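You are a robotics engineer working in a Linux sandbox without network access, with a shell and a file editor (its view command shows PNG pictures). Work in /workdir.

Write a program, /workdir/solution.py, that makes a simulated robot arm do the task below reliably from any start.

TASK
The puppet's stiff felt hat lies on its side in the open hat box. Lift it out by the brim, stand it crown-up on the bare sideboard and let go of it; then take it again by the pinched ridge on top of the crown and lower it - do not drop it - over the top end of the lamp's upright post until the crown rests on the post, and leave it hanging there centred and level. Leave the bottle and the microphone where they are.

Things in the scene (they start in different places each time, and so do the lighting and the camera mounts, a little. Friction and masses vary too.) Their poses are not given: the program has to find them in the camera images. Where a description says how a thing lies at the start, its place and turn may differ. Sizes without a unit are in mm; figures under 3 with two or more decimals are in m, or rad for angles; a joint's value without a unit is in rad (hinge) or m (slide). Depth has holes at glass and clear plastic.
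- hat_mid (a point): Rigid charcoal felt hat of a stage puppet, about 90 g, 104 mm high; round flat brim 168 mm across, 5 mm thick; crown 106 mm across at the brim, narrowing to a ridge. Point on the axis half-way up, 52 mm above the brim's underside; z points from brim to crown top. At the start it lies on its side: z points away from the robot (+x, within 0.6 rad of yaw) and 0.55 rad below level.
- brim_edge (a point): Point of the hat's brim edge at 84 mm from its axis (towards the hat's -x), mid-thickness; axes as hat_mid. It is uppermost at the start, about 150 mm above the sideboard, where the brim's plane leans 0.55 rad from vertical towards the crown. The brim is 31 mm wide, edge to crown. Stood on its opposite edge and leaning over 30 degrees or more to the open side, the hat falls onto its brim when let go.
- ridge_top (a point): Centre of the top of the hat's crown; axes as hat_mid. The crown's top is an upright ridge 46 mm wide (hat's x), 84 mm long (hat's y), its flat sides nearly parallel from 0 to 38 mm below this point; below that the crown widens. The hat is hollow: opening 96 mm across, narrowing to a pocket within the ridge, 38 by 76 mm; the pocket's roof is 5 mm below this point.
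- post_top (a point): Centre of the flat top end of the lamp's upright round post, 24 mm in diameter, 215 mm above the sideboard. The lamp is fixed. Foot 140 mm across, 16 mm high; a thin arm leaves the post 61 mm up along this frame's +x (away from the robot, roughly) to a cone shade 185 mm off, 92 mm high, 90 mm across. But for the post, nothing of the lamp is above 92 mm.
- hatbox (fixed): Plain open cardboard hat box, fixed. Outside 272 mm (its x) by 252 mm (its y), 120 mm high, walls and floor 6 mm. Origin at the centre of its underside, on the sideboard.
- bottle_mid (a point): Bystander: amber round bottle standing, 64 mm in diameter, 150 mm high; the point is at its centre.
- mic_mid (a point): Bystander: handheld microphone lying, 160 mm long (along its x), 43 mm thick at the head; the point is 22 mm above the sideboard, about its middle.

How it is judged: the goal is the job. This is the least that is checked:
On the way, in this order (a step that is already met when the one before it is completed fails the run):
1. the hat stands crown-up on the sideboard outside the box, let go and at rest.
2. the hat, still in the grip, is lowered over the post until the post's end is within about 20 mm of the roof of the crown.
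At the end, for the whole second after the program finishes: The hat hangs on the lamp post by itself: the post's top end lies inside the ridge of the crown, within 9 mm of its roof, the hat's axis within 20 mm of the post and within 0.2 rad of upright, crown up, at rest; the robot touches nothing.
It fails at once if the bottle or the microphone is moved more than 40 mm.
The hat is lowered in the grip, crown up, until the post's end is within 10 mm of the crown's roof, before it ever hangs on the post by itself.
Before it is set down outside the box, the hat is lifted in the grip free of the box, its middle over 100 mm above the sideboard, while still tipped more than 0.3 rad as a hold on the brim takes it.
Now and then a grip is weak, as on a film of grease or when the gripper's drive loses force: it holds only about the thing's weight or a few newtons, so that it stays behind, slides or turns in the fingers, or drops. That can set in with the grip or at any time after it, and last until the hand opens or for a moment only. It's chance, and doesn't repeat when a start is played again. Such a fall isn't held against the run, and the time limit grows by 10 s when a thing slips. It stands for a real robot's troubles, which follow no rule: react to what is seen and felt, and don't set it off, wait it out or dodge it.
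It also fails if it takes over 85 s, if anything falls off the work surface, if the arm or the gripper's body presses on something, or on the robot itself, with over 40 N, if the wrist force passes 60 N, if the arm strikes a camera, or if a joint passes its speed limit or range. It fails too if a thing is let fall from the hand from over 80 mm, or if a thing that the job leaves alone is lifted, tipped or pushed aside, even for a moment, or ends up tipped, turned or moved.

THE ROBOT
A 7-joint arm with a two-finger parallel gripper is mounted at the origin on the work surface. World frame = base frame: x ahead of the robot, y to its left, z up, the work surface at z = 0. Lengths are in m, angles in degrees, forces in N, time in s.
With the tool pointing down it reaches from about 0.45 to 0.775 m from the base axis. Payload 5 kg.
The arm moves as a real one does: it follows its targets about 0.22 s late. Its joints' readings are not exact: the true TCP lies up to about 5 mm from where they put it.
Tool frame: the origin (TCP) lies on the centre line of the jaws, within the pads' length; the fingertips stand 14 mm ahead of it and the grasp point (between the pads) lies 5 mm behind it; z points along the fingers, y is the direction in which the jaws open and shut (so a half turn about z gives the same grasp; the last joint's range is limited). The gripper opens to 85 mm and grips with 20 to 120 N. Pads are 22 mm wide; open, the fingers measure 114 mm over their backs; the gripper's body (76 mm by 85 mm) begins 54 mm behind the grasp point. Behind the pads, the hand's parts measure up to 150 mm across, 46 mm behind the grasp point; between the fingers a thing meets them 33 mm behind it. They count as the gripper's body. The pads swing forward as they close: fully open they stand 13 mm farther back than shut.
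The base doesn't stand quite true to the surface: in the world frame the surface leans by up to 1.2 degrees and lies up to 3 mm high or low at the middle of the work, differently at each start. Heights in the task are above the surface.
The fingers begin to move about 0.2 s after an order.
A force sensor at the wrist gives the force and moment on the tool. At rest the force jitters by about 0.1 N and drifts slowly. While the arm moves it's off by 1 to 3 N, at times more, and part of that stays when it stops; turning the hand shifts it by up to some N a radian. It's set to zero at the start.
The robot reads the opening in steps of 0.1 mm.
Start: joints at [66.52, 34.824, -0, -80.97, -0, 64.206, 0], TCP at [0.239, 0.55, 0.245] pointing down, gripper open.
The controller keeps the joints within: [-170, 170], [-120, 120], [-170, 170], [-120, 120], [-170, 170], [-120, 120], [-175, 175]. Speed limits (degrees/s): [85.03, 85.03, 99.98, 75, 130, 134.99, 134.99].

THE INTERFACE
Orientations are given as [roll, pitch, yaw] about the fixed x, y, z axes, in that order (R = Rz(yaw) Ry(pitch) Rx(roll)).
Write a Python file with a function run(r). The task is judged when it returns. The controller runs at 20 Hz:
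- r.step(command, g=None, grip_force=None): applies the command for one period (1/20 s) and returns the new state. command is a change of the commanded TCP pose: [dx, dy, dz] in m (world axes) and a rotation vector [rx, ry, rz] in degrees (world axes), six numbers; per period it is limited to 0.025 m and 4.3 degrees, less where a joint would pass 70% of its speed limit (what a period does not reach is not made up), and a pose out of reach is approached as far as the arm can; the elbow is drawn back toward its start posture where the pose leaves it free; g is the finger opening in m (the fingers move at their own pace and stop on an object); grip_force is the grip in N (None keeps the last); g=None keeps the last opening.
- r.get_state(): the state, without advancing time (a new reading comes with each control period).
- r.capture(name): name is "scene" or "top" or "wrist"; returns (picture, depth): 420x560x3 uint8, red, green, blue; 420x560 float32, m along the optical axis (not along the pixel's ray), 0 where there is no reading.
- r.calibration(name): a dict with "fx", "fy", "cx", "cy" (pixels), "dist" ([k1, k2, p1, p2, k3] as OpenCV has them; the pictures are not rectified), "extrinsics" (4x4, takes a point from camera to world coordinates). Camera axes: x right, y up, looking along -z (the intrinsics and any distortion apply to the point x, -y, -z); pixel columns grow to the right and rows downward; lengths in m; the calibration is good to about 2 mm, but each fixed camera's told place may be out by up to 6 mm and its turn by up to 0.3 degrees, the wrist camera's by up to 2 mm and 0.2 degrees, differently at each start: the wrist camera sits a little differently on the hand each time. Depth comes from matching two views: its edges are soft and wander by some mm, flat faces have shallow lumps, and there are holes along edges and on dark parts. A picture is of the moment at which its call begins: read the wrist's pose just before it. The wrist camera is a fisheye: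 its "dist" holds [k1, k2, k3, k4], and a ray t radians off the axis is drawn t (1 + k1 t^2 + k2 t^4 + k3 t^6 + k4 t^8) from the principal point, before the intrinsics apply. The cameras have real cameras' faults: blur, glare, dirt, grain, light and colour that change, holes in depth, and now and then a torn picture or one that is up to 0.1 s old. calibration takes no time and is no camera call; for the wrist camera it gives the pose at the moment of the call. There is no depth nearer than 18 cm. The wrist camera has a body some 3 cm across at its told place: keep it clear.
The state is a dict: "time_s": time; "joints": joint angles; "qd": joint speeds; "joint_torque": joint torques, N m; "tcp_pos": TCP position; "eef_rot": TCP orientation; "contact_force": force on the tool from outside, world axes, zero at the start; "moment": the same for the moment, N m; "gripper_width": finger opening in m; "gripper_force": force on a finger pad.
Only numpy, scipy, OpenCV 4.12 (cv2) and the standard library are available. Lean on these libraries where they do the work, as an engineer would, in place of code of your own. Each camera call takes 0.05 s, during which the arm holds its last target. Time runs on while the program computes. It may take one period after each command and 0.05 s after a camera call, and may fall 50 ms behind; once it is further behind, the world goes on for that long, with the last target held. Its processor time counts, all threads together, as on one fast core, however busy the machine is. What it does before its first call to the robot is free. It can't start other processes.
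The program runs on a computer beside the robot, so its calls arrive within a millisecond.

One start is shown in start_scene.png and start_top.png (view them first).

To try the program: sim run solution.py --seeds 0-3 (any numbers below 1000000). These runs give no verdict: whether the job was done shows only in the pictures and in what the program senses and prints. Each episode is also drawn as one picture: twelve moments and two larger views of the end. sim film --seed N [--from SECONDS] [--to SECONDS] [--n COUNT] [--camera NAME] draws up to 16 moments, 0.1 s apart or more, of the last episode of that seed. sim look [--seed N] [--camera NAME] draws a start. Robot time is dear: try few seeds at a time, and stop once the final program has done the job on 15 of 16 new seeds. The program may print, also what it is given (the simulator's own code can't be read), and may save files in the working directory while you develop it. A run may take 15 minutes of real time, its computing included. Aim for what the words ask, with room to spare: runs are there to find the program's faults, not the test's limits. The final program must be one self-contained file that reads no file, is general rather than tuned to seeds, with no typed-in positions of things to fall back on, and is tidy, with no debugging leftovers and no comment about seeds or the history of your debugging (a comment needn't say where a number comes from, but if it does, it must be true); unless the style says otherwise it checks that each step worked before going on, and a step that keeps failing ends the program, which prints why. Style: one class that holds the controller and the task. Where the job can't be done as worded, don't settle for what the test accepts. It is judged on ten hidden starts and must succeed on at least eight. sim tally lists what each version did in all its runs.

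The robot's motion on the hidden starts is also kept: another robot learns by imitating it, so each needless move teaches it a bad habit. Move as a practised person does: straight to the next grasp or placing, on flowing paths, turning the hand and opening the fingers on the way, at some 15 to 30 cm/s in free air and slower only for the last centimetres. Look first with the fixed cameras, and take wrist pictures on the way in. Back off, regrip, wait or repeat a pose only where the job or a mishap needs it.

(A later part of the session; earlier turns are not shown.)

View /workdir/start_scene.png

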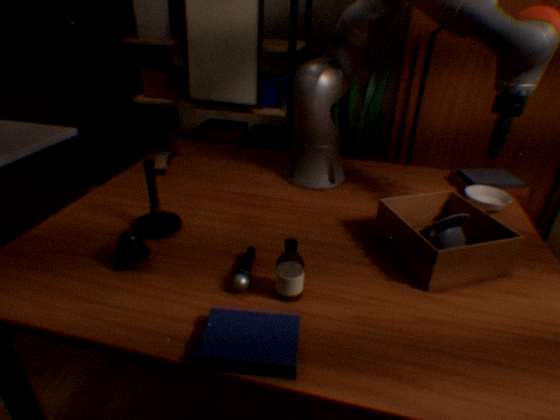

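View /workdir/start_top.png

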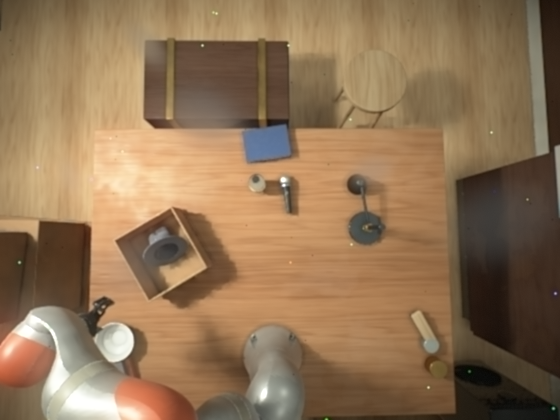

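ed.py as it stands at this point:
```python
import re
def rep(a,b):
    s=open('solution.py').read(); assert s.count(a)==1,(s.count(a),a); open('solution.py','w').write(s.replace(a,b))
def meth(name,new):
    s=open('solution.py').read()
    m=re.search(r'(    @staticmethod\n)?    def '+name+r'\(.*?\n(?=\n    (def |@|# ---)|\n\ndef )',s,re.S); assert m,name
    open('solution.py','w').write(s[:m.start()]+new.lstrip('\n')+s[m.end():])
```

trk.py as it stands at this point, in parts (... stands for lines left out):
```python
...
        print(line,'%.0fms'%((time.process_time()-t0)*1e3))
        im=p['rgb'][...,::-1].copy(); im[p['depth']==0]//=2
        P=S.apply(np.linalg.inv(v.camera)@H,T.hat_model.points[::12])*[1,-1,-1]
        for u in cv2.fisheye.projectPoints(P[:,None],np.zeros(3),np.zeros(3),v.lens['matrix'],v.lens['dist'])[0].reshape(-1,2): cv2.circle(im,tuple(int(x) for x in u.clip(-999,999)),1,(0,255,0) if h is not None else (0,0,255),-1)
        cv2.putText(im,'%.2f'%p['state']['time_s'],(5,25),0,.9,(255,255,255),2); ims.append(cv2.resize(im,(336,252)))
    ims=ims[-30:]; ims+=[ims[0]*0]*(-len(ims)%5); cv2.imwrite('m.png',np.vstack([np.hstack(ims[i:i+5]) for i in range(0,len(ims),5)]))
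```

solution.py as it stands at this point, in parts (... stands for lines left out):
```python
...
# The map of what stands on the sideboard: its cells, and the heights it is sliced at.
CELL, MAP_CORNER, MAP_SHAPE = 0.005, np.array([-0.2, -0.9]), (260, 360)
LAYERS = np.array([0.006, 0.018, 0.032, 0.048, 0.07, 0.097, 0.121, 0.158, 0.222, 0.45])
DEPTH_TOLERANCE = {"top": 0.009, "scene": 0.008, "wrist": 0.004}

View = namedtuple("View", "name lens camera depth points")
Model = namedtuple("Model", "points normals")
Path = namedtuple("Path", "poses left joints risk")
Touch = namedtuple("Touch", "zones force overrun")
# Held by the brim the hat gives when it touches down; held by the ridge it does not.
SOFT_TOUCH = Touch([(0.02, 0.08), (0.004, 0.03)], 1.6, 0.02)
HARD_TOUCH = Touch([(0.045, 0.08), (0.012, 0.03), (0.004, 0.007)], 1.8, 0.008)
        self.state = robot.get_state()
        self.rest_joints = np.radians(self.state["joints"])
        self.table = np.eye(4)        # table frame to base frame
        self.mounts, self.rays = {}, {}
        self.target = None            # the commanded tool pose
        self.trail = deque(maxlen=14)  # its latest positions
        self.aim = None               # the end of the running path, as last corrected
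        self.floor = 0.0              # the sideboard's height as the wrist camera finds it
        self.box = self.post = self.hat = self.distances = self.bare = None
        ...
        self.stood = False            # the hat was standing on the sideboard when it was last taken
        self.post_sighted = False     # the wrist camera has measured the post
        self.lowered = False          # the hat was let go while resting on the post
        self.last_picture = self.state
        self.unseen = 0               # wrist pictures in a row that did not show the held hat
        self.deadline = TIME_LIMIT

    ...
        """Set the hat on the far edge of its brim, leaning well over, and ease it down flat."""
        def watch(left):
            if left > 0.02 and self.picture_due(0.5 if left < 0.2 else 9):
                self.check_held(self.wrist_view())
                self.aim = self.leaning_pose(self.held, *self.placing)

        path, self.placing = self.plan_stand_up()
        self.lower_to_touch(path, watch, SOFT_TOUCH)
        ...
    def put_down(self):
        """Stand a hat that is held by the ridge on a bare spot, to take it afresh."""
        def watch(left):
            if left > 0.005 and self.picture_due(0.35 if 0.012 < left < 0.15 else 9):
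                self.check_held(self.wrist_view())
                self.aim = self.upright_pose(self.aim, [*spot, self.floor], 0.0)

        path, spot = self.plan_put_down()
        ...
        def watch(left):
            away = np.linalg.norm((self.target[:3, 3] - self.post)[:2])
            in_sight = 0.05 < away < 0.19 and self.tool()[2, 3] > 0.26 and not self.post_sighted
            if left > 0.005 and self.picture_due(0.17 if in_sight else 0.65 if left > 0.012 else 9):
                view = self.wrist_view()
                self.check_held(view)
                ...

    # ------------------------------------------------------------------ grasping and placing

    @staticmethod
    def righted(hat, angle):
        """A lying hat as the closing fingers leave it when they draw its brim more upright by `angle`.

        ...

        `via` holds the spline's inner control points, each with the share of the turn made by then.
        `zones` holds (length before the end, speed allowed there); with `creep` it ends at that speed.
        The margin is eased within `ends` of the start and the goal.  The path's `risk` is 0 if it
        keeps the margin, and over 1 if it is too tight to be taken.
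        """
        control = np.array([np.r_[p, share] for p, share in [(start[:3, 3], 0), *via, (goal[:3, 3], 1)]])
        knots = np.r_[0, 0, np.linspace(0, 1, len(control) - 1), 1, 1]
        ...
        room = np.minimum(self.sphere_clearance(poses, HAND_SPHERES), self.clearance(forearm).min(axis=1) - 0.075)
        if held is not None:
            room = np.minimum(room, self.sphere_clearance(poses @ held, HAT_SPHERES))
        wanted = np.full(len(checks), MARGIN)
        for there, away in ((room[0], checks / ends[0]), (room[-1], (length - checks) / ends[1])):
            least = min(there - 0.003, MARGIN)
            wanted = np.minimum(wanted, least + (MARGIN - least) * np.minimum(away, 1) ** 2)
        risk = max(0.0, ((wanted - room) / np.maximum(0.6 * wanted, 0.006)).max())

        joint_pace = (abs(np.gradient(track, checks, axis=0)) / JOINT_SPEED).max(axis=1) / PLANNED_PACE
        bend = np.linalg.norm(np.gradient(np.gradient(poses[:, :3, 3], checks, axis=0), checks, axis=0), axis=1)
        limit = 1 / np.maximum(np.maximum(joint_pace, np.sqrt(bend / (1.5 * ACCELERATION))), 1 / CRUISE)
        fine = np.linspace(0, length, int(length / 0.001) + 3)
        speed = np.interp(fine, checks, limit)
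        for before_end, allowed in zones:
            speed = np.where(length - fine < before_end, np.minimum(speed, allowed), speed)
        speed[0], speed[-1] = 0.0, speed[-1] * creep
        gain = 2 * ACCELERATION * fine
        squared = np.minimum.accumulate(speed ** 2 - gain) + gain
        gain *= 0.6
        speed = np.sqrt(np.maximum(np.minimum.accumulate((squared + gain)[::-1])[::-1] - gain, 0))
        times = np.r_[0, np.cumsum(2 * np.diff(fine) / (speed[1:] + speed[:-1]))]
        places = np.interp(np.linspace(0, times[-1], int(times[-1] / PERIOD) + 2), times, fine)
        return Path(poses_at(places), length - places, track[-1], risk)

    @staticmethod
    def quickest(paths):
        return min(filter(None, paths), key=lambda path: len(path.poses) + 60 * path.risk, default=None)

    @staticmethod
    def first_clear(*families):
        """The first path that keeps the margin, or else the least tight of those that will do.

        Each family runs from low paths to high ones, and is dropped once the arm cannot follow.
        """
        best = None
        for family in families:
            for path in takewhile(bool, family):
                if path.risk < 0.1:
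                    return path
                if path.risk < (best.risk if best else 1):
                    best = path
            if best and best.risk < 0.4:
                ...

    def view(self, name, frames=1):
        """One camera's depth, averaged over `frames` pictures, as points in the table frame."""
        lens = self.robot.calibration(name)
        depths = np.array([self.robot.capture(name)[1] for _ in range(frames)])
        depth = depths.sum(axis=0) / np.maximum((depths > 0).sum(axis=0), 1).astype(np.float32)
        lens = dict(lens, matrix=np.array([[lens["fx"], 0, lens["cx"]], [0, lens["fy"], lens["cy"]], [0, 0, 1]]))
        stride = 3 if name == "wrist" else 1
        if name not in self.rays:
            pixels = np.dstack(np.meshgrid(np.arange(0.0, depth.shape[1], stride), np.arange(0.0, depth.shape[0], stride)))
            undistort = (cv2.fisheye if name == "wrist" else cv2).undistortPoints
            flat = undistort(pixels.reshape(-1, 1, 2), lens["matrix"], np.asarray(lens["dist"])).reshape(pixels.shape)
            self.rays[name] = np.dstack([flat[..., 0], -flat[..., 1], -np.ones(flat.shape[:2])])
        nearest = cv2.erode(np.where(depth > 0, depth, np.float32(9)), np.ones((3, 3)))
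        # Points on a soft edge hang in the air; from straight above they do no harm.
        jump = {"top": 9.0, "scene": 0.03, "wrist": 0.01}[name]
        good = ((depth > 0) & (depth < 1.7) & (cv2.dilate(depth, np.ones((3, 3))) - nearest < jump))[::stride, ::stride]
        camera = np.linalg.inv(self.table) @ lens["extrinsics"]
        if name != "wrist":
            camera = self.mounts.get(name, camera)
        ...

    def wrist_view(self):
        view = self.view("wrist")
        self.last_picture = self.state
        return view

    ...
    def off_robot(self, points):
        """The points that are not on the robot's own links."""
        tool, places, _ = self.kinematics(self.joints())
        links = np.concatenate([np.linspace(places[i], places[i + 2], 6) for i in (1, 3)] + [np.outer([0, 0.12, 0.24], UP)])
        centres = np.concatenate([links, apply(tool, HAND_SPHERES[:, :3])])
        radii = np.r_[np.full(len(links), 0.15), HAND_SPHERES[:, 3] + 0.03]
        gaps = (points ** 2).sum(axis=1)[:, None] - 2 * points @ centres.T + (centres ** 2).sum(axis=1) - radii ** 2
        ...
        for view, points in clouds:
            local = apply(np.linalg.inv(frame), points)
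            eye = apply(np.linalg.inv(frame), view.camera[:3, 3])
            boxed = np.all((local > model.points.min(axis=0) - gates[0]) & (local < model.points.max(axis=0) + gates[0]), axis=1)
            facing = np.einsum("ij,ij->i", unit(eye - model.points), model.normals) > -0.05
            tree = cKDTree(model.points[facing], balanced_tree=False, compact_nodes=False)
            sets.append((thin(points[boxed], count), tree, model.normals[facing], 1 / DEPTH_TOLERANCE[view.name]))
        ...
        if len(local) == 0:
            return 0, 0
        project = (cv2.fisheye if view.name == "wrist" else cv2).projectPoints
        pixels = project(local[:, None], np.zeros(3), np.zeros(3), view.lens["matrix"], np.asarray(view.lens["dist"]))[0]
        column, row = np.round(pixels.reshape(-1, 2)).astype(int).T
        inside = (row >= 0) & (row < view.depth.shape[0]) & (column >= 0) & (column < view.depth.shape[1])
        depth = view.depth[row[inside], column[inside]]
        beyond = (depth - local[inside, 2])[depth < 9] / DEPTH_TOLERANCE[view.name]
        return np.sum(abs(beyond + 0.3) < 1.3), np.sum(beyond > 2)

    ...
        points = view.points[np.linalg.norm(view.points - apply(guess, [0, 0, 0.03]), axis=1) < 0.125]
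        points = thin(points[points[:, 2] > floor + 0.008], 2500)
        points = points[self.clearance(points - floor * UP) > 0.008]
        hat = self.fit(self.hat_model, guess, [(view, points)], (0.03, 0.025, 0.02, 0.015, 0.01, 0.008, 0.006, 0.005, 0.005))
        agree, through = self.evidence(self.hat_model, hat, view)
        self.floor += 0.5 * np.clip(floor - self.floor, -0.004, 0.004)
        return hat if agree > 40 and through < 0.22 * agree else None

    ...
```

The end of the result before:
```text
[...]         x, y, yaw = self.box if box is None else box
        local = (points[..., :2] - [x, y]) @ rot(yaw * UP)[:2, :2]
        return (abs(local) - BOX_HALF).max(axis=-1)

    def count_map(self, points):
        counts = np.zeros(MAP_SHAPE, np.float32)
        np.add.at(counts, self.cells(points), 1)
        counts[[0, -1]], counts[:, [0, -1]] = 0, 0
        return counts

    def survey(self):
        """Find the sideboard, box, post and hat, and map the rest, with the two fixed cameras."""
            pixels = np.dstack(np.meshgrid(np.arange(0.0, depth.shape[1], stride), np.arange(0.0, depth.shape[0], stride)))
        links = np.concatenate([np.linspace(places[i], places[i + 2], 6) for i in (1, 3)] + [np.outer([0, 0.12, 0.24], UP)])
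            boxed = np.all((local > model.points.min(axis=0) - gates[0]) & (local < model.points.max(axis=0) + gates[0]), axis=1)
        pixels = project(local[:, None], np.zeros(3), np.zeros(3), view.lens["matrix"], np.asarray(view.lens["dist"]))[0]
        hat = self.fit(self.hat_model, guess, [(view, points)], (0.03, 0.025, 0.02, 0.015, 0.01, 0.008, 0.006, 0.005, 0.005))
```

```bash
cd /workdir; cat > e11.py <<'E'
from ed import *
rep("else 9):\n                self.check_held(self.wrist_view())\n                self.aim = self.leaning","else np.inf):\n                self.check_held(self.wrist_view())\n                self.aim = self.leaning")
rep("0.15 else 9)","0.15 else np.inf)")
rep("0.012 else 9)","0.012 else np.inf)")
s=open('solution.py').read()
a=s.index("        wanted = np.full(len(checks), MARGIN)\n"); b=s.index("    @staticmethod\n    def quickest")
s=s[:a]+'''        joint_pace = (abs(np.gradient(track, checks, axis=0)) / JOINT_SPEED).max(axis=1) / PLANNED_PACE
        bend = np.linalg.norm(np.gradient(np.gradient(poses[:, :3, 3], checks, axis=0), checks, axis=0), axis=1)
        limits = 1 / np.maximum(np.maximum(joint_pace, np.sqrt(bend / (1.5 * ACCELERATION))), 1 / CRUISE)
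        places = self.timetable(checks, limits, zones, creep)
        return Path(poses_at(places), length - places, track[-1], self.risk(checks, room, ends))

    @staticmethod
    def risk(places, room, ends):
        """0 if the room along a path keeps the margin, which is eased near its ends; over 1 if too tight."""
        wanted = np.full(len(places), MARGIN)
        for there, away in ((room[0], places / ends[0]), (room[-1], (places[-1] - places) / ends[1])):
            least = min(there - 0.003, MARGIN)
            wanted = np.minimum(wanted, least + (MARGIN - least) * np.minimum(away, 1) ** 2)
        return max(0.0, ((wanted - room) / np.maximum(0.6 * wanted, 0.006)).max())

    @staticmethod
    def timetable(places, limits, zones, creep):
        """How far along a path the hand is at each period, given the speed limits along it."""
        length = places[-1]
        fine = np.linspace(0, length, int(length / 0.001) + 3)
        speed = np.interp(fine, places, limits)
        for before_end, allowed in zones:
            speed = np.where(length - fine < before_end, np.minimum(speed, allowed), speed)
        speed[0], speed[-1] = 0.0, speed[-1] if creep else 0.0
        speeding, braking = 2 * ACCELERATION * fine, 1.2 * ACCELERATION * fine
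        squared = np.minimum.accumulate(speed ** 2 - speeding) + speeding
        squared = np.minimum.accumulate((squared + braking)[::-1])[::-1] - braking
        speed = np.sqrt(np.maximum(squared, 0))
        times = np.r_[0, np.cumsum(2 * np.diff(fine) / (speed[1:] + speed[:-1]))]
        return np.interp(np.linspace(0, times[-1], int(times[-1] / PERIOD) + 2), times, fine)

'''+s[b:]
open('solution.py','w').write(s)
rep("""        The margin is eased within `ends` of the start and the goal.  The path's `risk` is 0 if it
        keeps the margin, and over 1 if it is too tight to be taken.
""","""        The margin is eased within `ends` of the start and the goal.
""")
rep("""            pixels = np.dstack(np.meshgrid(np.arange(0.0, depth.shape[1], stride), np.arange(0.0, depth.shape[0], stride)))
""","""            rows, columns = np.indices(depth.shape, float)[:, ::stride, ::stride]
            pixels = np.dstack([columns, rows])
""")
rep("""        links = np.concatenate([np.linspace(places[i], places[i + 2], 6) for i in (1, 3)] + [np.outer([0, 0.12, 0.24], UP)])
""","""        corners = [np.zeros(3), places[1], places[3], places[5]]
        links = np.concatenate([np.linspace(a, b, 6) for a, b in zip(corners, corners[1:])])
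""")
rep("""            boxed = np.all((local > model.points.min(axis=0) - gates[0]) & (local < model.points.max(axis=0) + gates[0]), axis=1)
""","""            boxed = np.all((local > low) & (local < high), axis=1)
""")
rep("""        sets = []
""","""        low, high = model.points.min(axis=0) - gates[0], model.points.max(axis=0) + gates[0]
        sets = []
""")
rep("""        pixels = project(local[:, None], np.zeros(3), np.zeros(3), view.lens["matrix"], np.asarray(view.lens["dist"]))[0]
""","""        pixels = project(local[:, None], np.zeros(3), np.zeros(3), *view.lens)[0]
""")
rep("""        lens = self.robot.calibration(name)
""","""        told = self.robot.calibration(name)
""")
rep("""        lens = dict(lens, matrix=np.array([[lens["fx"], 0, lens["cx"]], [0, lens["fy"], lens["cy"]], [0, 0, 1]]))
""","""        lens = np.array([[told["fx"], 0, told["cx"]], [0, told["fy"], told["cy"]], [0, 0, 1]]), np.array(told["dist"])
""")
rep("""lens["matrix"], np.asarray(lens["dist"])).reshape""","""*lens).reshape""")
rep("""@ lens["extrinsics"]""","""@ told["extrinsics"]""")
rep("""        hat = self.fit(self.hat_model, guess, [(view, points)], (0.03, 0.025, 0.02, 0.015, 0.01, 0.008, 0.006, 0.005, 0.005))
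""","""        hat = self.fit(self.hat_model, guess, [(view, points)],
                       (0.03, 0.025, 0.02, 0.015, 0.01, 0.008, 0.006, 0.005, 0.005))
""")
rep("np.float32(9)","np.float32(NO_DEPTH)")
rep("[depth < 9]","[depth < NO_DEPTH]")
rep('{"top": 9.0,','{"top": np.inf,')
rep('"wrist": 0.004}\n','"wrist": 0.004}\nNO_DEPTH = 100.0             # stands in for a missing reading\n')
rep("""        self.mounts, self.rays = {}, {}
""","""        self.mounts = {}              # the fixed cameras' poses, and the wrist camera's in the tool frame
        self.rays = {}
""")
rep("""        self.trail = deque(maxlen=14)  # its latest positions
""","""        self.trail = deque(maxlen=14)
""")
rep("""        self.last_picture = self.state
        self.unseen = 0  ""","""        self.last_picture = self.state
        self.unseen = 0  """)
rep('Touch = namedtuple("Touch", "zones force overrun")\n','Touch = namedtuple("Touch", "zones force overrun")   # slow-down, push that counts, depth to try to\n')
E
python3 e11.py; sed -i "s/v.lens\['matrix'\],v.lens\['dist'\]/*v.lens/" trk.py; awk 'length>120' solution.py; export OMP_NUM_THREADS=1 OPENBLAS_NUM_THREADS=1; python3 off.py | head -4; python3 trk.py data/r_549_350.pkl | head -5; for k in 0 1; do python3 syn.py n $((k*30)) $((k*30+30)) > s$k.txt & python3 syn.py drop $((100+k*30)) $((k*30+130)) > s$((k+2)).txt & done; wait; grep -h -E "FAIL|bad" s?.txt; sed -n '/    def survey/,$p' solution.py
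```

```text
0.41 0.58 box [0.519 0.4   0.352] post [ 0.611 -0.239  0.215] hat [0.466 0.374 0.077] [ 0.806  0.301 -0.509] 
    [0.455 0.02 ] [-75.  52.] 56 82 0.0 [ 32.  60.   6. -51.   2.  92. -75.] [  52.   48.  -20. -108.  -41.   55.   54.] 0.316
0.36 0.72 box [ 0.493  0.287 -0.177] post [ 0.534 -0.274  0.215] hat [0.459 0.297 0.078] [ 0.856 -0.2   -0.476] 
    [ 0.451 -0.059] [-90.  52.] 55 73 0.0 [ 19.  53.   5. -69.  13.  81. -59.] [  40.   51.  -19. -104.  -37.   58.   54.] 0.312
survey hat [ 467.5 -156.5   79.5] [ 48.9   7.1 -28.9] post [542.6 352.4 215.0]
3.49 free ok  [ 469.0 -158.5   77.8] [ 49.4   5.1 -28.6] yaw -168.8 ev 68 9 floor -1.6 18ms
3.69 free ok  [ 470.4 -158.9   79.9] [ 48.4   5.0 -30.2] yaw -171.4 ev 168 11 floor -1.7 18ms
3.89 free ok  [ 471.1 -159.9   79.5] [ 48.2   5.9 -30.4] yaw -170.8 ev 200 14 floor -2.0 18ms
8.54 held ok  [ 0.1 -3.3 74.8] [-1.2 57.3  1.8] yaw -103.5 ev 145 12 floor -0.3 17ms
bad 0
bad 0
bad 0
    def survey(self):
        """Find the sideboard, box, post and hat, and map the rest, with the two fixed cameras."""
        self.table, self.mounts = np.eye(4), {}
        views = self.level([self.view("top", 3), self.view("scene", 2)])
        self.target = self.tool()
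        self.mounts["wrist"] = np.linalg.inv(self.table @ self.target) @ self.robot.calibration("wrist")["extrinsics"]
        raised = [self.off_robot(view.points[(view.points[:, 2] > 0.012) & (view.points[:, 2] < LAYERS[-1])])
                  for view in views]
        points = np.concatenate(raised)
        self.box, self.post = self.find_box(points), self.find_post(points)
        self.post = self.fit(self.post_model, pose(np.eye(3), self.post), list(zip(views, raised)),
                             (0.02, 0.015, 0.01, 0.01, 0.01), turn=False)[:3, 3]
        self.post[2] = POST_HEIGHT
        self.build_map(points, views[0].points)
        self.hat = self.find_hat(views, [rot(yaw * UP) @ rot([0, np.pi / 2 + 0.55, 0]) for yaw in (-0.35, 0.35)])
        if self.hat is None:
            self.hat = self.find_hat(views, self.resting_turns())
        if self.hat is None:
            raise Mishap("the hat is not to be seen")

    def level(self, views):
        """Set the table frame from the sideboard's plane, and each fixed camera true to it."""
        planes = []
        for view in views:
            x, y, z = view.points.T
            near = thin(view.points[(abs(z) < 0.035) & (x > 0.2) & (np.hypot(x, y) < 0.8)], 4000)
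            if len(near) < 500:
                raise Mishap(f"the {view.name} camera does not see the sideboard")
            design, flat = np.column_stack([near[:, :2], np.ones(len(near))]), slice(None)
            for band in (0.015, 0.009, 0.006, 0.006):
                plane = np.linalg.lstsq(design[flat], near[flat, 2], rcond=None)[0]
                flat = abs(design @ plane - near[:, 2]) < band
            planes.append(plane)
        *frames, self.table = [pose(swing(UP, unit(np.array([-a, -b, 1.0]))), c * UP)
                               for a, b, c in planes + [np.mean(planes, axis=0)]]
        levelled = []
        for view, frame in zip(views, frames):
            self.mounts[view.name] = np.linalg.inv(frame) @ view.camera
            levelled.append(view._replace(camera=self.mounts[view.name],
                                          points=apply(np.linalg.inv(frame), view.points)))
        return levelled

    def find_box(self, points):
        walls = points[(points[:, 2] > 0.07) & (points[:, 2] < BOX_HEIGHT + 0.01)]
        seen = cv2.resize(cv2.dilate(np.minimum(self.count_map(walls), 1), np.ones((2, 2))), None,
                          fx=0.5, fy=0.5, interpolation=cv2.INTER_AREA)
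        grid = np.moveaxis(np.mgrid[-20:21, -20:21], 0, -1) * 2 * CELL
        best = (0.0, None)
        for yaw in np.radians(np.arange(-90, 90, 5)):
            outline = np.exp(-((self.box_distance(grid, (0, 0, yaw)) + BOX_WALL / 2) / 0.008) ** 2)
            match = cv2.filter2D(seen, -1, outline / outline.sum(), borderType=cv2.BORDER_CONSTANT)
            if match.max() > best[0]:
                cell = np.array(np.unravel_index(match.argmax(), match.shape))
                best = (match.max(), [*(MAP_CORNER + (cell + 0.5) * 2 * CELL), yaw])
        if best[0] < 0.35:
            raise Mishap("the box is not to be seen")
        walls = thin(walls[abs(self.box_distance(walls, best[1])) < 0.025], 800)
        return least_squares(lambda box: self.box_distance(walls, box) + BOX_WALL / 2, best[1],
                             loss="cauchy", f_scale=0.004, max_nfev=10).x

    def find_post(self, points):
        """The post is the one column that is filled at every height up to its top, and empty above."""
        def column(low, high):
            band = points[(points[:, 2] > low) & (points[:, 2] < high)]
            return cv2.boxFilter(self.count_map(band), -1, (7, 7), normalize=False)

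        score = np.sqrt(column(0.11, 0.17) * column(0.17, POST_HEIGHT + 0.01)) - column(POST_HEIGHT + 0.025, 0.3)
        if score.max() < 15:
            raise Mishap("the lamp's post is not to be seen")
        cell = np.array(np.unravel_index(cv2.blur(score, (3, 3)).argmax(), MAP_SHAPE))
        return np.r_[MAP_CORNER + (cell + 0.5) * CELL, POST_HEIGHT]

    def build_map(self, raised, from_above):
        grid = MAP_CORNER + (np.moveaxis(np.indices(MAP_SHAPE), 0, -1) + 0.5) * CELL
        to_box, to_post = self.box_distance(grid), np.linalg.norm(grid - self.post[:2], axis=-1)
        others = raised[(self.box_distance(raised) > 0.015)
                        & (np.linalg.norm(raised[:, :2] - self.post[:2], axis=1) > 0.035)]
        gaps = cKDTree(others).query(others, k=6, distance_upper_bound=0.012)[0][:, -1]
        others = others[np.isfinite(gaps)]
        heights = np.zeros(MAP_SHAPE, np.float32)
        np.maximum.at(heights, self.cells(others), others[:, 2])
        # Glass gives no depth, so a bottle is wider than the cap that is seen of it.
        disc = cv2.getStructuringElement(cv2.MORPH_ELLIPSE, (9, 9))
        heights = np.maximum(heights, cv2.dilate(heights * (heights > 0.13), disc))
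        for where, height in [(to_box < 0, BOX_WALL), (abs(to_box + BOX_WALL / 2) < 0.004, BOX_HEIGHT),
                              (to_post < FOOT_RADIUS, FOOT_HEIGHT), (to_post < POST_RADIUS + 0.006, POST_HEIGHT),
                              (np.linalg.norm(grid, axis=-1) < 0.13, LAYERS[-1])]:
            heights[where] = np.maximum(heights[where], height)
        self.distances = CELL * np.dstack([
            cv2.distanceTransform((heights <= below + 1e-4).astype(np.uint8), cv2.DIST_L2, 5)
            for below in np.r_[0, LAYERS[:-1]]])
        seen = np.minimum(self.count_map(from_above[abs(from_above[:, 2]) < 0.03]), 1)
        surface = cv2.morphologyEx(seen, cv2.MORPH_CLOSE, np.ones((25, 25)))
        self.bare = (cv2.erode(surface, np.ones((25, 25))) > 0) & (self.distances[..., 0] > 0.015)

    # ------------------------------------------------------------------ seeing

    def view(self, name, frames=1):
        """One camera's depth, averaged over `frames` pictures, as points in the table frame."""
        told = self.robot.calibration(name)
        depths = np.array([self.robot.capture(name)[1] for _ in range(frames)])
        depth = depths.sum(axis=0) / np.maximum((depths > 0).sum(axis=0), 1).astype(np.float32)
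        lens = np.array([[told["fx"], 0, told["cx"]], [0, told["fy"], told["cy"]], [0, 0, 1]]), np.array(told["dist"])
        stride = 3 if name == "wrist" else 1
        if name not in self.rays:
            rows, columns = np.indices(depth.shape, float)[:, ::stride, ::stride]
            pixels = np.dstack([columns, rows])
            undistort = (cv2.fisheye if name == "wrist" else cv2).undistortPoints
            flat = undistort(pixels.reshape(-1, 1, 2), *lens).reshape(pixels.shape)
            self.rays[name] = np.dstack([flat[..., 0], -flat[..., 1], -np.ones(flat.shape[:2])])
        nearest = cv2.erode(np.where(depth > 0, depth, np.float32(NO_DEPTH)), np.ones((3, 3)))
        # Points on a soft edge hang in the air; from straight above they do no harm.
        jump = {"top": np.inf, "scene": 0.03, "wrist": 0.01}[name]
        good = ((depth > 0) & (depth < 1.7) & (cv2.dilate(depth, np.ones((3, 3))) - nearest < jump))[::stride, ::stride]
        camera = np.linalg.inv(self.table) @ told["extrinsics"]
        if name != "wrist":
            camera = self.mounts.get(name, camera)
        points = apply(camera, self.rays[name][good] * depth[::stride, ::stride][good][:, None])
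        return View(name, lens, camera, nearest, points)

    def wrist_view(self):
        view = self.view("wrist")
        self.last_picture = self.state
        return view

    def picture_due(self, interval=0.17):
        """Whether it is time for a wrist picture: sooner if the grip has stirred or the hat was not seen."""
        stirred = abs(self.state["gripper_width"] - self.last_picture["gripper_width"]) > 0.00025
        if self.held is not None and (stirred or self.unseen):
            interval = 0.12
        return self.state["time_s"] > self.last_picture["time_s"] + interval

    def off_robot(self, points):
        """The points that are not on the robot's own links."""
        tool, places, _ = self.kinematics(self.joints())
        corners = [np.zeros(3), places[1], places[3], places[5]]
        links = np.concatenate([np.linspace(a, b, 6) for a, b in zip(corners, corners[1:])])
        centres = np.concatenate([links, apply(tool, HAND_SPHERES[:, :3])])
        radii = np.r_[np.full(len(links), 0.15), HAND_SPHERES[:, 3] + 0.03]
        gaps = (points ** 2).sum(axis=1)[:, None] - 2 * points @ centres.T + (centres ** 2).sum(axis=1) - radii ** 2
        return points[gaps.min(axis=1, initial=1) > 0]

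    def floor_in(self, view):
        """The height at which a wrist picture has the bare sideboard."""
        low = view.points[abs(view.points[:, 2] - self.floor) < 0.02]
        low = low[self.bare[self.cells(low)]]
        return np.median(low[:, 2]) if len(low) > 300 else self.floor

    def fit(self, model, frame, clouds, gates, turn=True, count=500):
        """Register a model to (view, points) pairs by iterated closest points, one round per gate."""
        low, high = model.points.min(axis=0) - gates[0], model.points.max(axis=0) + gates[0]
        sets = []
        for view, points in clouds:
            local = apply(np.linalg.inv(frame), points)
            eye = apply(np.linalg.inv(frame), view.camera[:3, 3])
            boxed = np.all((local > low) & (local < high), axis=1)
            facing = np.einsum("ij,ij->i", unit(eye - model.points), model.normals) > -0.05
            tree = cKDTree(model.points[facing], balanced_tree=False, compact_nodes=False)
            sets.append((thin(points[boxed], count), tree, model.normals[facing], 1 / DEPTH_TOLERANCE[view.name]))
        for gate in gates:
            hessian, gradient = np.diag([0.3] * 3 + [300.0] * 3), np.zeros(6)
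            inverse = np.linalg.inv(frame)
            for points, tree, normals, weight in sets:
                local = apply(inverse, points)
                distance, index = tree.query(local, distance_upper_bound=gate + 0.002)
                near = np.isfinite(distance)
                local, distance, index = local[near], distance[near, None], index[near]
                offset = local - tree.data[index]
                normal = np.where(distance > 0.006, offset / np.maximum(distance, 1e-9), normals[index])
                error = np.einsum("ij,ij->i", offset, normal)
                rows = np.hstack([np.cross(local, normal) * turn, normal])
                weighted = rows.T * weight / (1 + (3 * error / gate) ** 2)
                hessian += weighted @ rows
                gradient += weighted @ error
            step = np.linalg.solve(hessian, gradient)
            frame = frame @ pose(rot(step[:3]), step[3:])
        return frame

    def evidence(self, model, frame, view):
        """How many of a model's points a depth picture bears out, and how many it sees through."""
        points, normals = apply(frame, model.points[::5]), model.normals[::5] @ frame[:3, :3].T
        facing = np.einsum("ij,ij->i", unit(view.camera[:3, 3] - points), normals) > 0.25
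        local = apply(np.linalg.inv(view.camera), points[facing]) * [1, -1, -1]
        local = local[local[:, 2] > np.hypot(local[:, 0], local[:, 1])]
        if len(local) == 0:
            return 0, 0
        project = (cv2.fisheye if view.name == "wrist" else cv2).projectPoints
        pixels = project(local[:, None], np.zeros(3), np.zeros(3), *view.lens)[0]
        column, row = np.round(pixels.reshape(-1, 2)).astype(int).T
        inside = (row >= 0) & (row < view.depth.shape[0]) & (column >= 0) & (column < view.depth.shape[1])
        depth = view.depth[row[inside], column[inside]]
        beyond = (depth - local[inside, 2])[depth < NO_DEPTH] / DEPTH_TOLERANCE[view.name]
        return np.sum(abs(beyond + 0.3) < 1.3), np.sum(beyond > 2)

    def track_hat(self, view, guess):
        """The hat's pose in a wrist picture, starting from a guess; None if it is not borne out."""
        floor = self.floor_in(view)
        points = view.points[np.linalg.norm(view.points - apply(guess, [0, 0, 0.03]), axis=1) < 0.125]
        points = thin(points[points[:, 2] > floor + 0.008], 2500)
        points = points[self.clearance(points - floor * UP) > 0.008]
        hat = self.fit(self.hat_model, guess, [(view, points)],
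                       (0.03, 0.025, 0.02, 0.015, 0.01, 0.008, 0.006, 0.005, 0.005))
        agree, through = self.evidence(self.hat_model, hat, view)
        self.floor += 0.5 * np.clip(floor - self.floor, -0.004, 0.004)
        return hat if agree > 40 and through < 0.22 * agree else None

    @staticmethod
    def consensus(sightings):
        """The mean of the recent sightings that agree; an old or torn picture agrees with none."""
        recent = sightings[-4:]
        marks = [apply(frame, [[0, 0, 0], [0, 0, 0.1]]) for frame in recent]
        groups = [[frame for frame, other in zip(recent, marks) if np.linalg.norm(other - mark, axis=1).max() < 0.0035]
                  for mark in reversed(marks)]
        group = max(groups, key=len, default=[])
        if len(group) < 2:
            return None
        group = np.array(group)
        return pose(Rotation.from_matrix(group[:, :3, :3]).mean().as_matrix(), group[:, :3, 3].mean(axis=0))

    def sight_post(self, view, sightings):
        """Add a wrist picture's sighting of the post, and take its place from sightings that agree."""
        points = view.points[np.linalg.norm(view.points[:, :2] - self.post[:2], axis=1) < 0.06]
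        shaft = points[(points[:, 2] > 0.095) & (points[:, 2] < self.post[2] + 0.012)]
        shaft = shaft[np.linalg.norm(shaft[:, :2] - self.post[:2], axis=1) < 0.045]
        if len(shaft) >= 25:
            away = unit((self.post - view.camera[:3, 3])[:2])
            guess = np.r_[np.median(shaft[:, :2], axis=0) + 0.007 * away, self.floor_in(view) + POST_HEIGHT]
            post = self.fit(self.post_model, pose(np.eye(3), guess), [(view, shaft)],
                            (0.012, 0.008, 0.006, 0.004, 0.004, 0.004), turn=False)
            agree, through = self.evidence(self.post_model, post, view)
            if agree > 8 and through < 0.25 * agree:
                sightings.append(post)
        agreed = self.consensus(sightings)
        if agreed is not None:
            self.post, self.post_sighted = agreed[:3, 3], True

    def confirm_hat(self):
        """See with the wrist camera that the hat just let go is at rest."""
        sightings = []
        for _ in range(12):
            hat = self.track_hat(self.wrist_view(), self.hat)
            sightings += [] if hat is None else [hat]
            agreed = self.consensus(sightings[-2:])
            if agreed is not None:
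                self.hat = agreed
                return
            self.wait(0.15)
        raise Mishap("the hat is not at rest where it was let go")

    @staticmethod
    def resting_turns():
        """Orientations to start from in a search for a hat that may lie any way."""
        ways = [(0.0, 0.0, 3, np.pi), (np.pi, 0.0, 3, np.pi), (2.1, 0.0, 8, 2 * np.pi),
                (1.95, np.pi / 2, 6, 2 * np.pi), (0.9, 0.8, 6, 2 * np.pi)]
        return [rot(yaw * UP) @ rot([0, tip, 0]) @ rot(spin * UP)
                for tip, spin, count, span in ways for yaw in np.arange(count) * span / count]

    def find_hat(self, views, turns):
        """The hat's pose from whatever the views show that is neither on the map nor the robot."""
        clouds = []
        for view in views:
            points = view.points[(view.points[:, 2] > 0.018) & (view.points[:, 2] < 0.3)]
            points = points[np.hypot(points[:, 0], points[:, 1]) < 1.0]
            clouds.append(self.off_robot(points[self.clearance(points) > 0.014]))
        voxels = np.unique(np.round(np.concatenate(clouds) / 0.01), axis=0) * 0.01
        if len(voxels) < 40:
            return None
        tree = cKDTree(voxels)
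        seeds = thin(voxels, 200)
        centre = seeds[tree.query_ball_point(seeds, 0.08, return_length=True).argmax()]
        for _ in range(2):
            centre = voxels[tree.query_ball_point(centre, 0.1)].mean(axis=0)
        clouds = [(view, points[np.linalg.norm(points - centre, axis=1) < 0.12]) for view, points in zip(views, clouds)]
        coarse = Model(self.hat_model.points[::5], self.hat_model.normals[::5])
        tree = cKDTree(self.hat_model.points)
        sample = np.concatenate([thin(points, 150) for _, points in clouds])

        def score(hat):
            explained = np.mean(tree.query(apply(np.linalg.inv(hat), sample))[0] < 0.007)
            agree, through = np.sum([self.evidence(self.hat_model, hat, view) for view in views], axis=0)
            sunk = max(0.0, -apply(hat, coarse.points)[:, 2].min() - 0.008)
            return explained - through / (agree + through + 1) - 20 * sunk

        hats = [self.fit(coarse, pose(turn, centre - turn @ [0, 0, 0.04] - 0.015 * UP), clouds,
                         (0.08, 0.06, 0.05, 0.04, 0.03, 0.025, 0.02, 0.015), count=120) for turn in turns]
        hats = [self.fit(self.hat_model, hat, clouds, (0.02, 0.015, 0.012, 0.01, 0.01, 0.01, 0.008, 0.008), count=300)
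                for hat in sorted(hats, key=score)[-min(4, len(hats) // 2):]]
        hat = max(hats, key=score)
        return hat if score(hat) > 0.45 else None

    # ------------------------------------------------------------------ shapes

    @staticmethod
    def build_wall(sections, outward):
        """Points and normals of a wall through superellipse sections given in mm."""
        sections = np.array(sections, float)
        levels = np.linspace(sections[0, 0], sections[-1, 0], max(2, int(np.ptp(sections[:, 0]) / 2.8)))
        z, a, b, power = (np.interp(levels, sections[:, 0], column)[:, None] for column in sections.T)
        angle = np.linspace(0, 2 * np.pi, int(1.7 * max(a.max(), 20)), endpoint=False)
        radius = (abs(np.cos(angle) / a) ** power + abs(np.sin(angle) / b) ** power) ** (-1 / power)
        points = np.dstack([radius * np.cos(angle), radius * np.sin(angle), z + 0 * angle]) / 1000
        normals = unit(np.cross(np.roll(points, -1, 1) - np.roll(points, 1, 1), np.gradient(points, axis=0)))
        return points.reshape(-1, 3), outward * normals.reshape(-1, 3)

    @staticmethod
    def build_face(section, hole, upward):
        """Points and normals of the flat face within a section, less a round hole; in mm."""
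        z, a, b, power = section
        x, y = np.mgrid[-90:90:3.3, -90:90:3.3].reshape(2, -1)
        keep = (abs(x / a) ** power + abs(y / b) ** power < 1) & (np.hypot(x, y) >= hole)
        points = np.column_stack([x[keep], y[keep], np.full(keep.sum(), z)]) / 1000
        return points, np.tile(upward * UP, (len(points), 1))

    @staticmethod
    def join(parts):
        """One model of all parts, shuffled so that every n-th point makes an even sample."""
        points, normals = map(np.concatenate, zip(*parts))
        order = np.random.default_rng(0).permutation(len(points))
        return Model(points[order], normals[order])

    def build_hat(self):
        under, over = [(z * 1000, BRIM_RADIUS * 1000, BRIM_RADIUS * 1000, 2) for z in (0, BRIM_THICKNESS)]
        return self.join([self.build_wall(CROWN_OUTSIDE, 1), self.build_wall(CROWN_INSIDE, -1),
                          self.build_wall([under, over], 1), self.build_face(under, CROWN_INSIDE[0][1], -1),
                          self.build_face(over, CROWN_OUTSIDE[0][1], 1), self.build_face(CROWN_OUTSIDE[-1], 0, 1),
                          self.build_face(CROWN_INSIDE[-1], 0, -1)])

    def build_post(self):
        """The post above the lamp's arm, with its origin at the centre of its top."""
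        low, top = [(z, POST_RADIUS * 1000, POST_RADIUS * 1000, 2) for z in (-130, 0)]
        return self.join([self.build_wall([low, top], 1), self.build_face(top, 0, 1)])


def run(r):
    HatTask(r).run()
Traceback (most recent call last):
  File "/workdir/syn.py", line 48, in <module>
    job(T,out); res='ok'
    ~~~^^^^^^^
  File "/workdir/syn.py", line 32, in job
    if T.stands() and T.held[2,2]<-.98: rec('hang',T.plan_hang()); return
                                                   ~~~~~~~~~~~^^
  File "/workdir/solution.py", line 865, in plan_hang
    raise Mishap("no clear way to the post")
solution.Mishap: no clear way to the post
```

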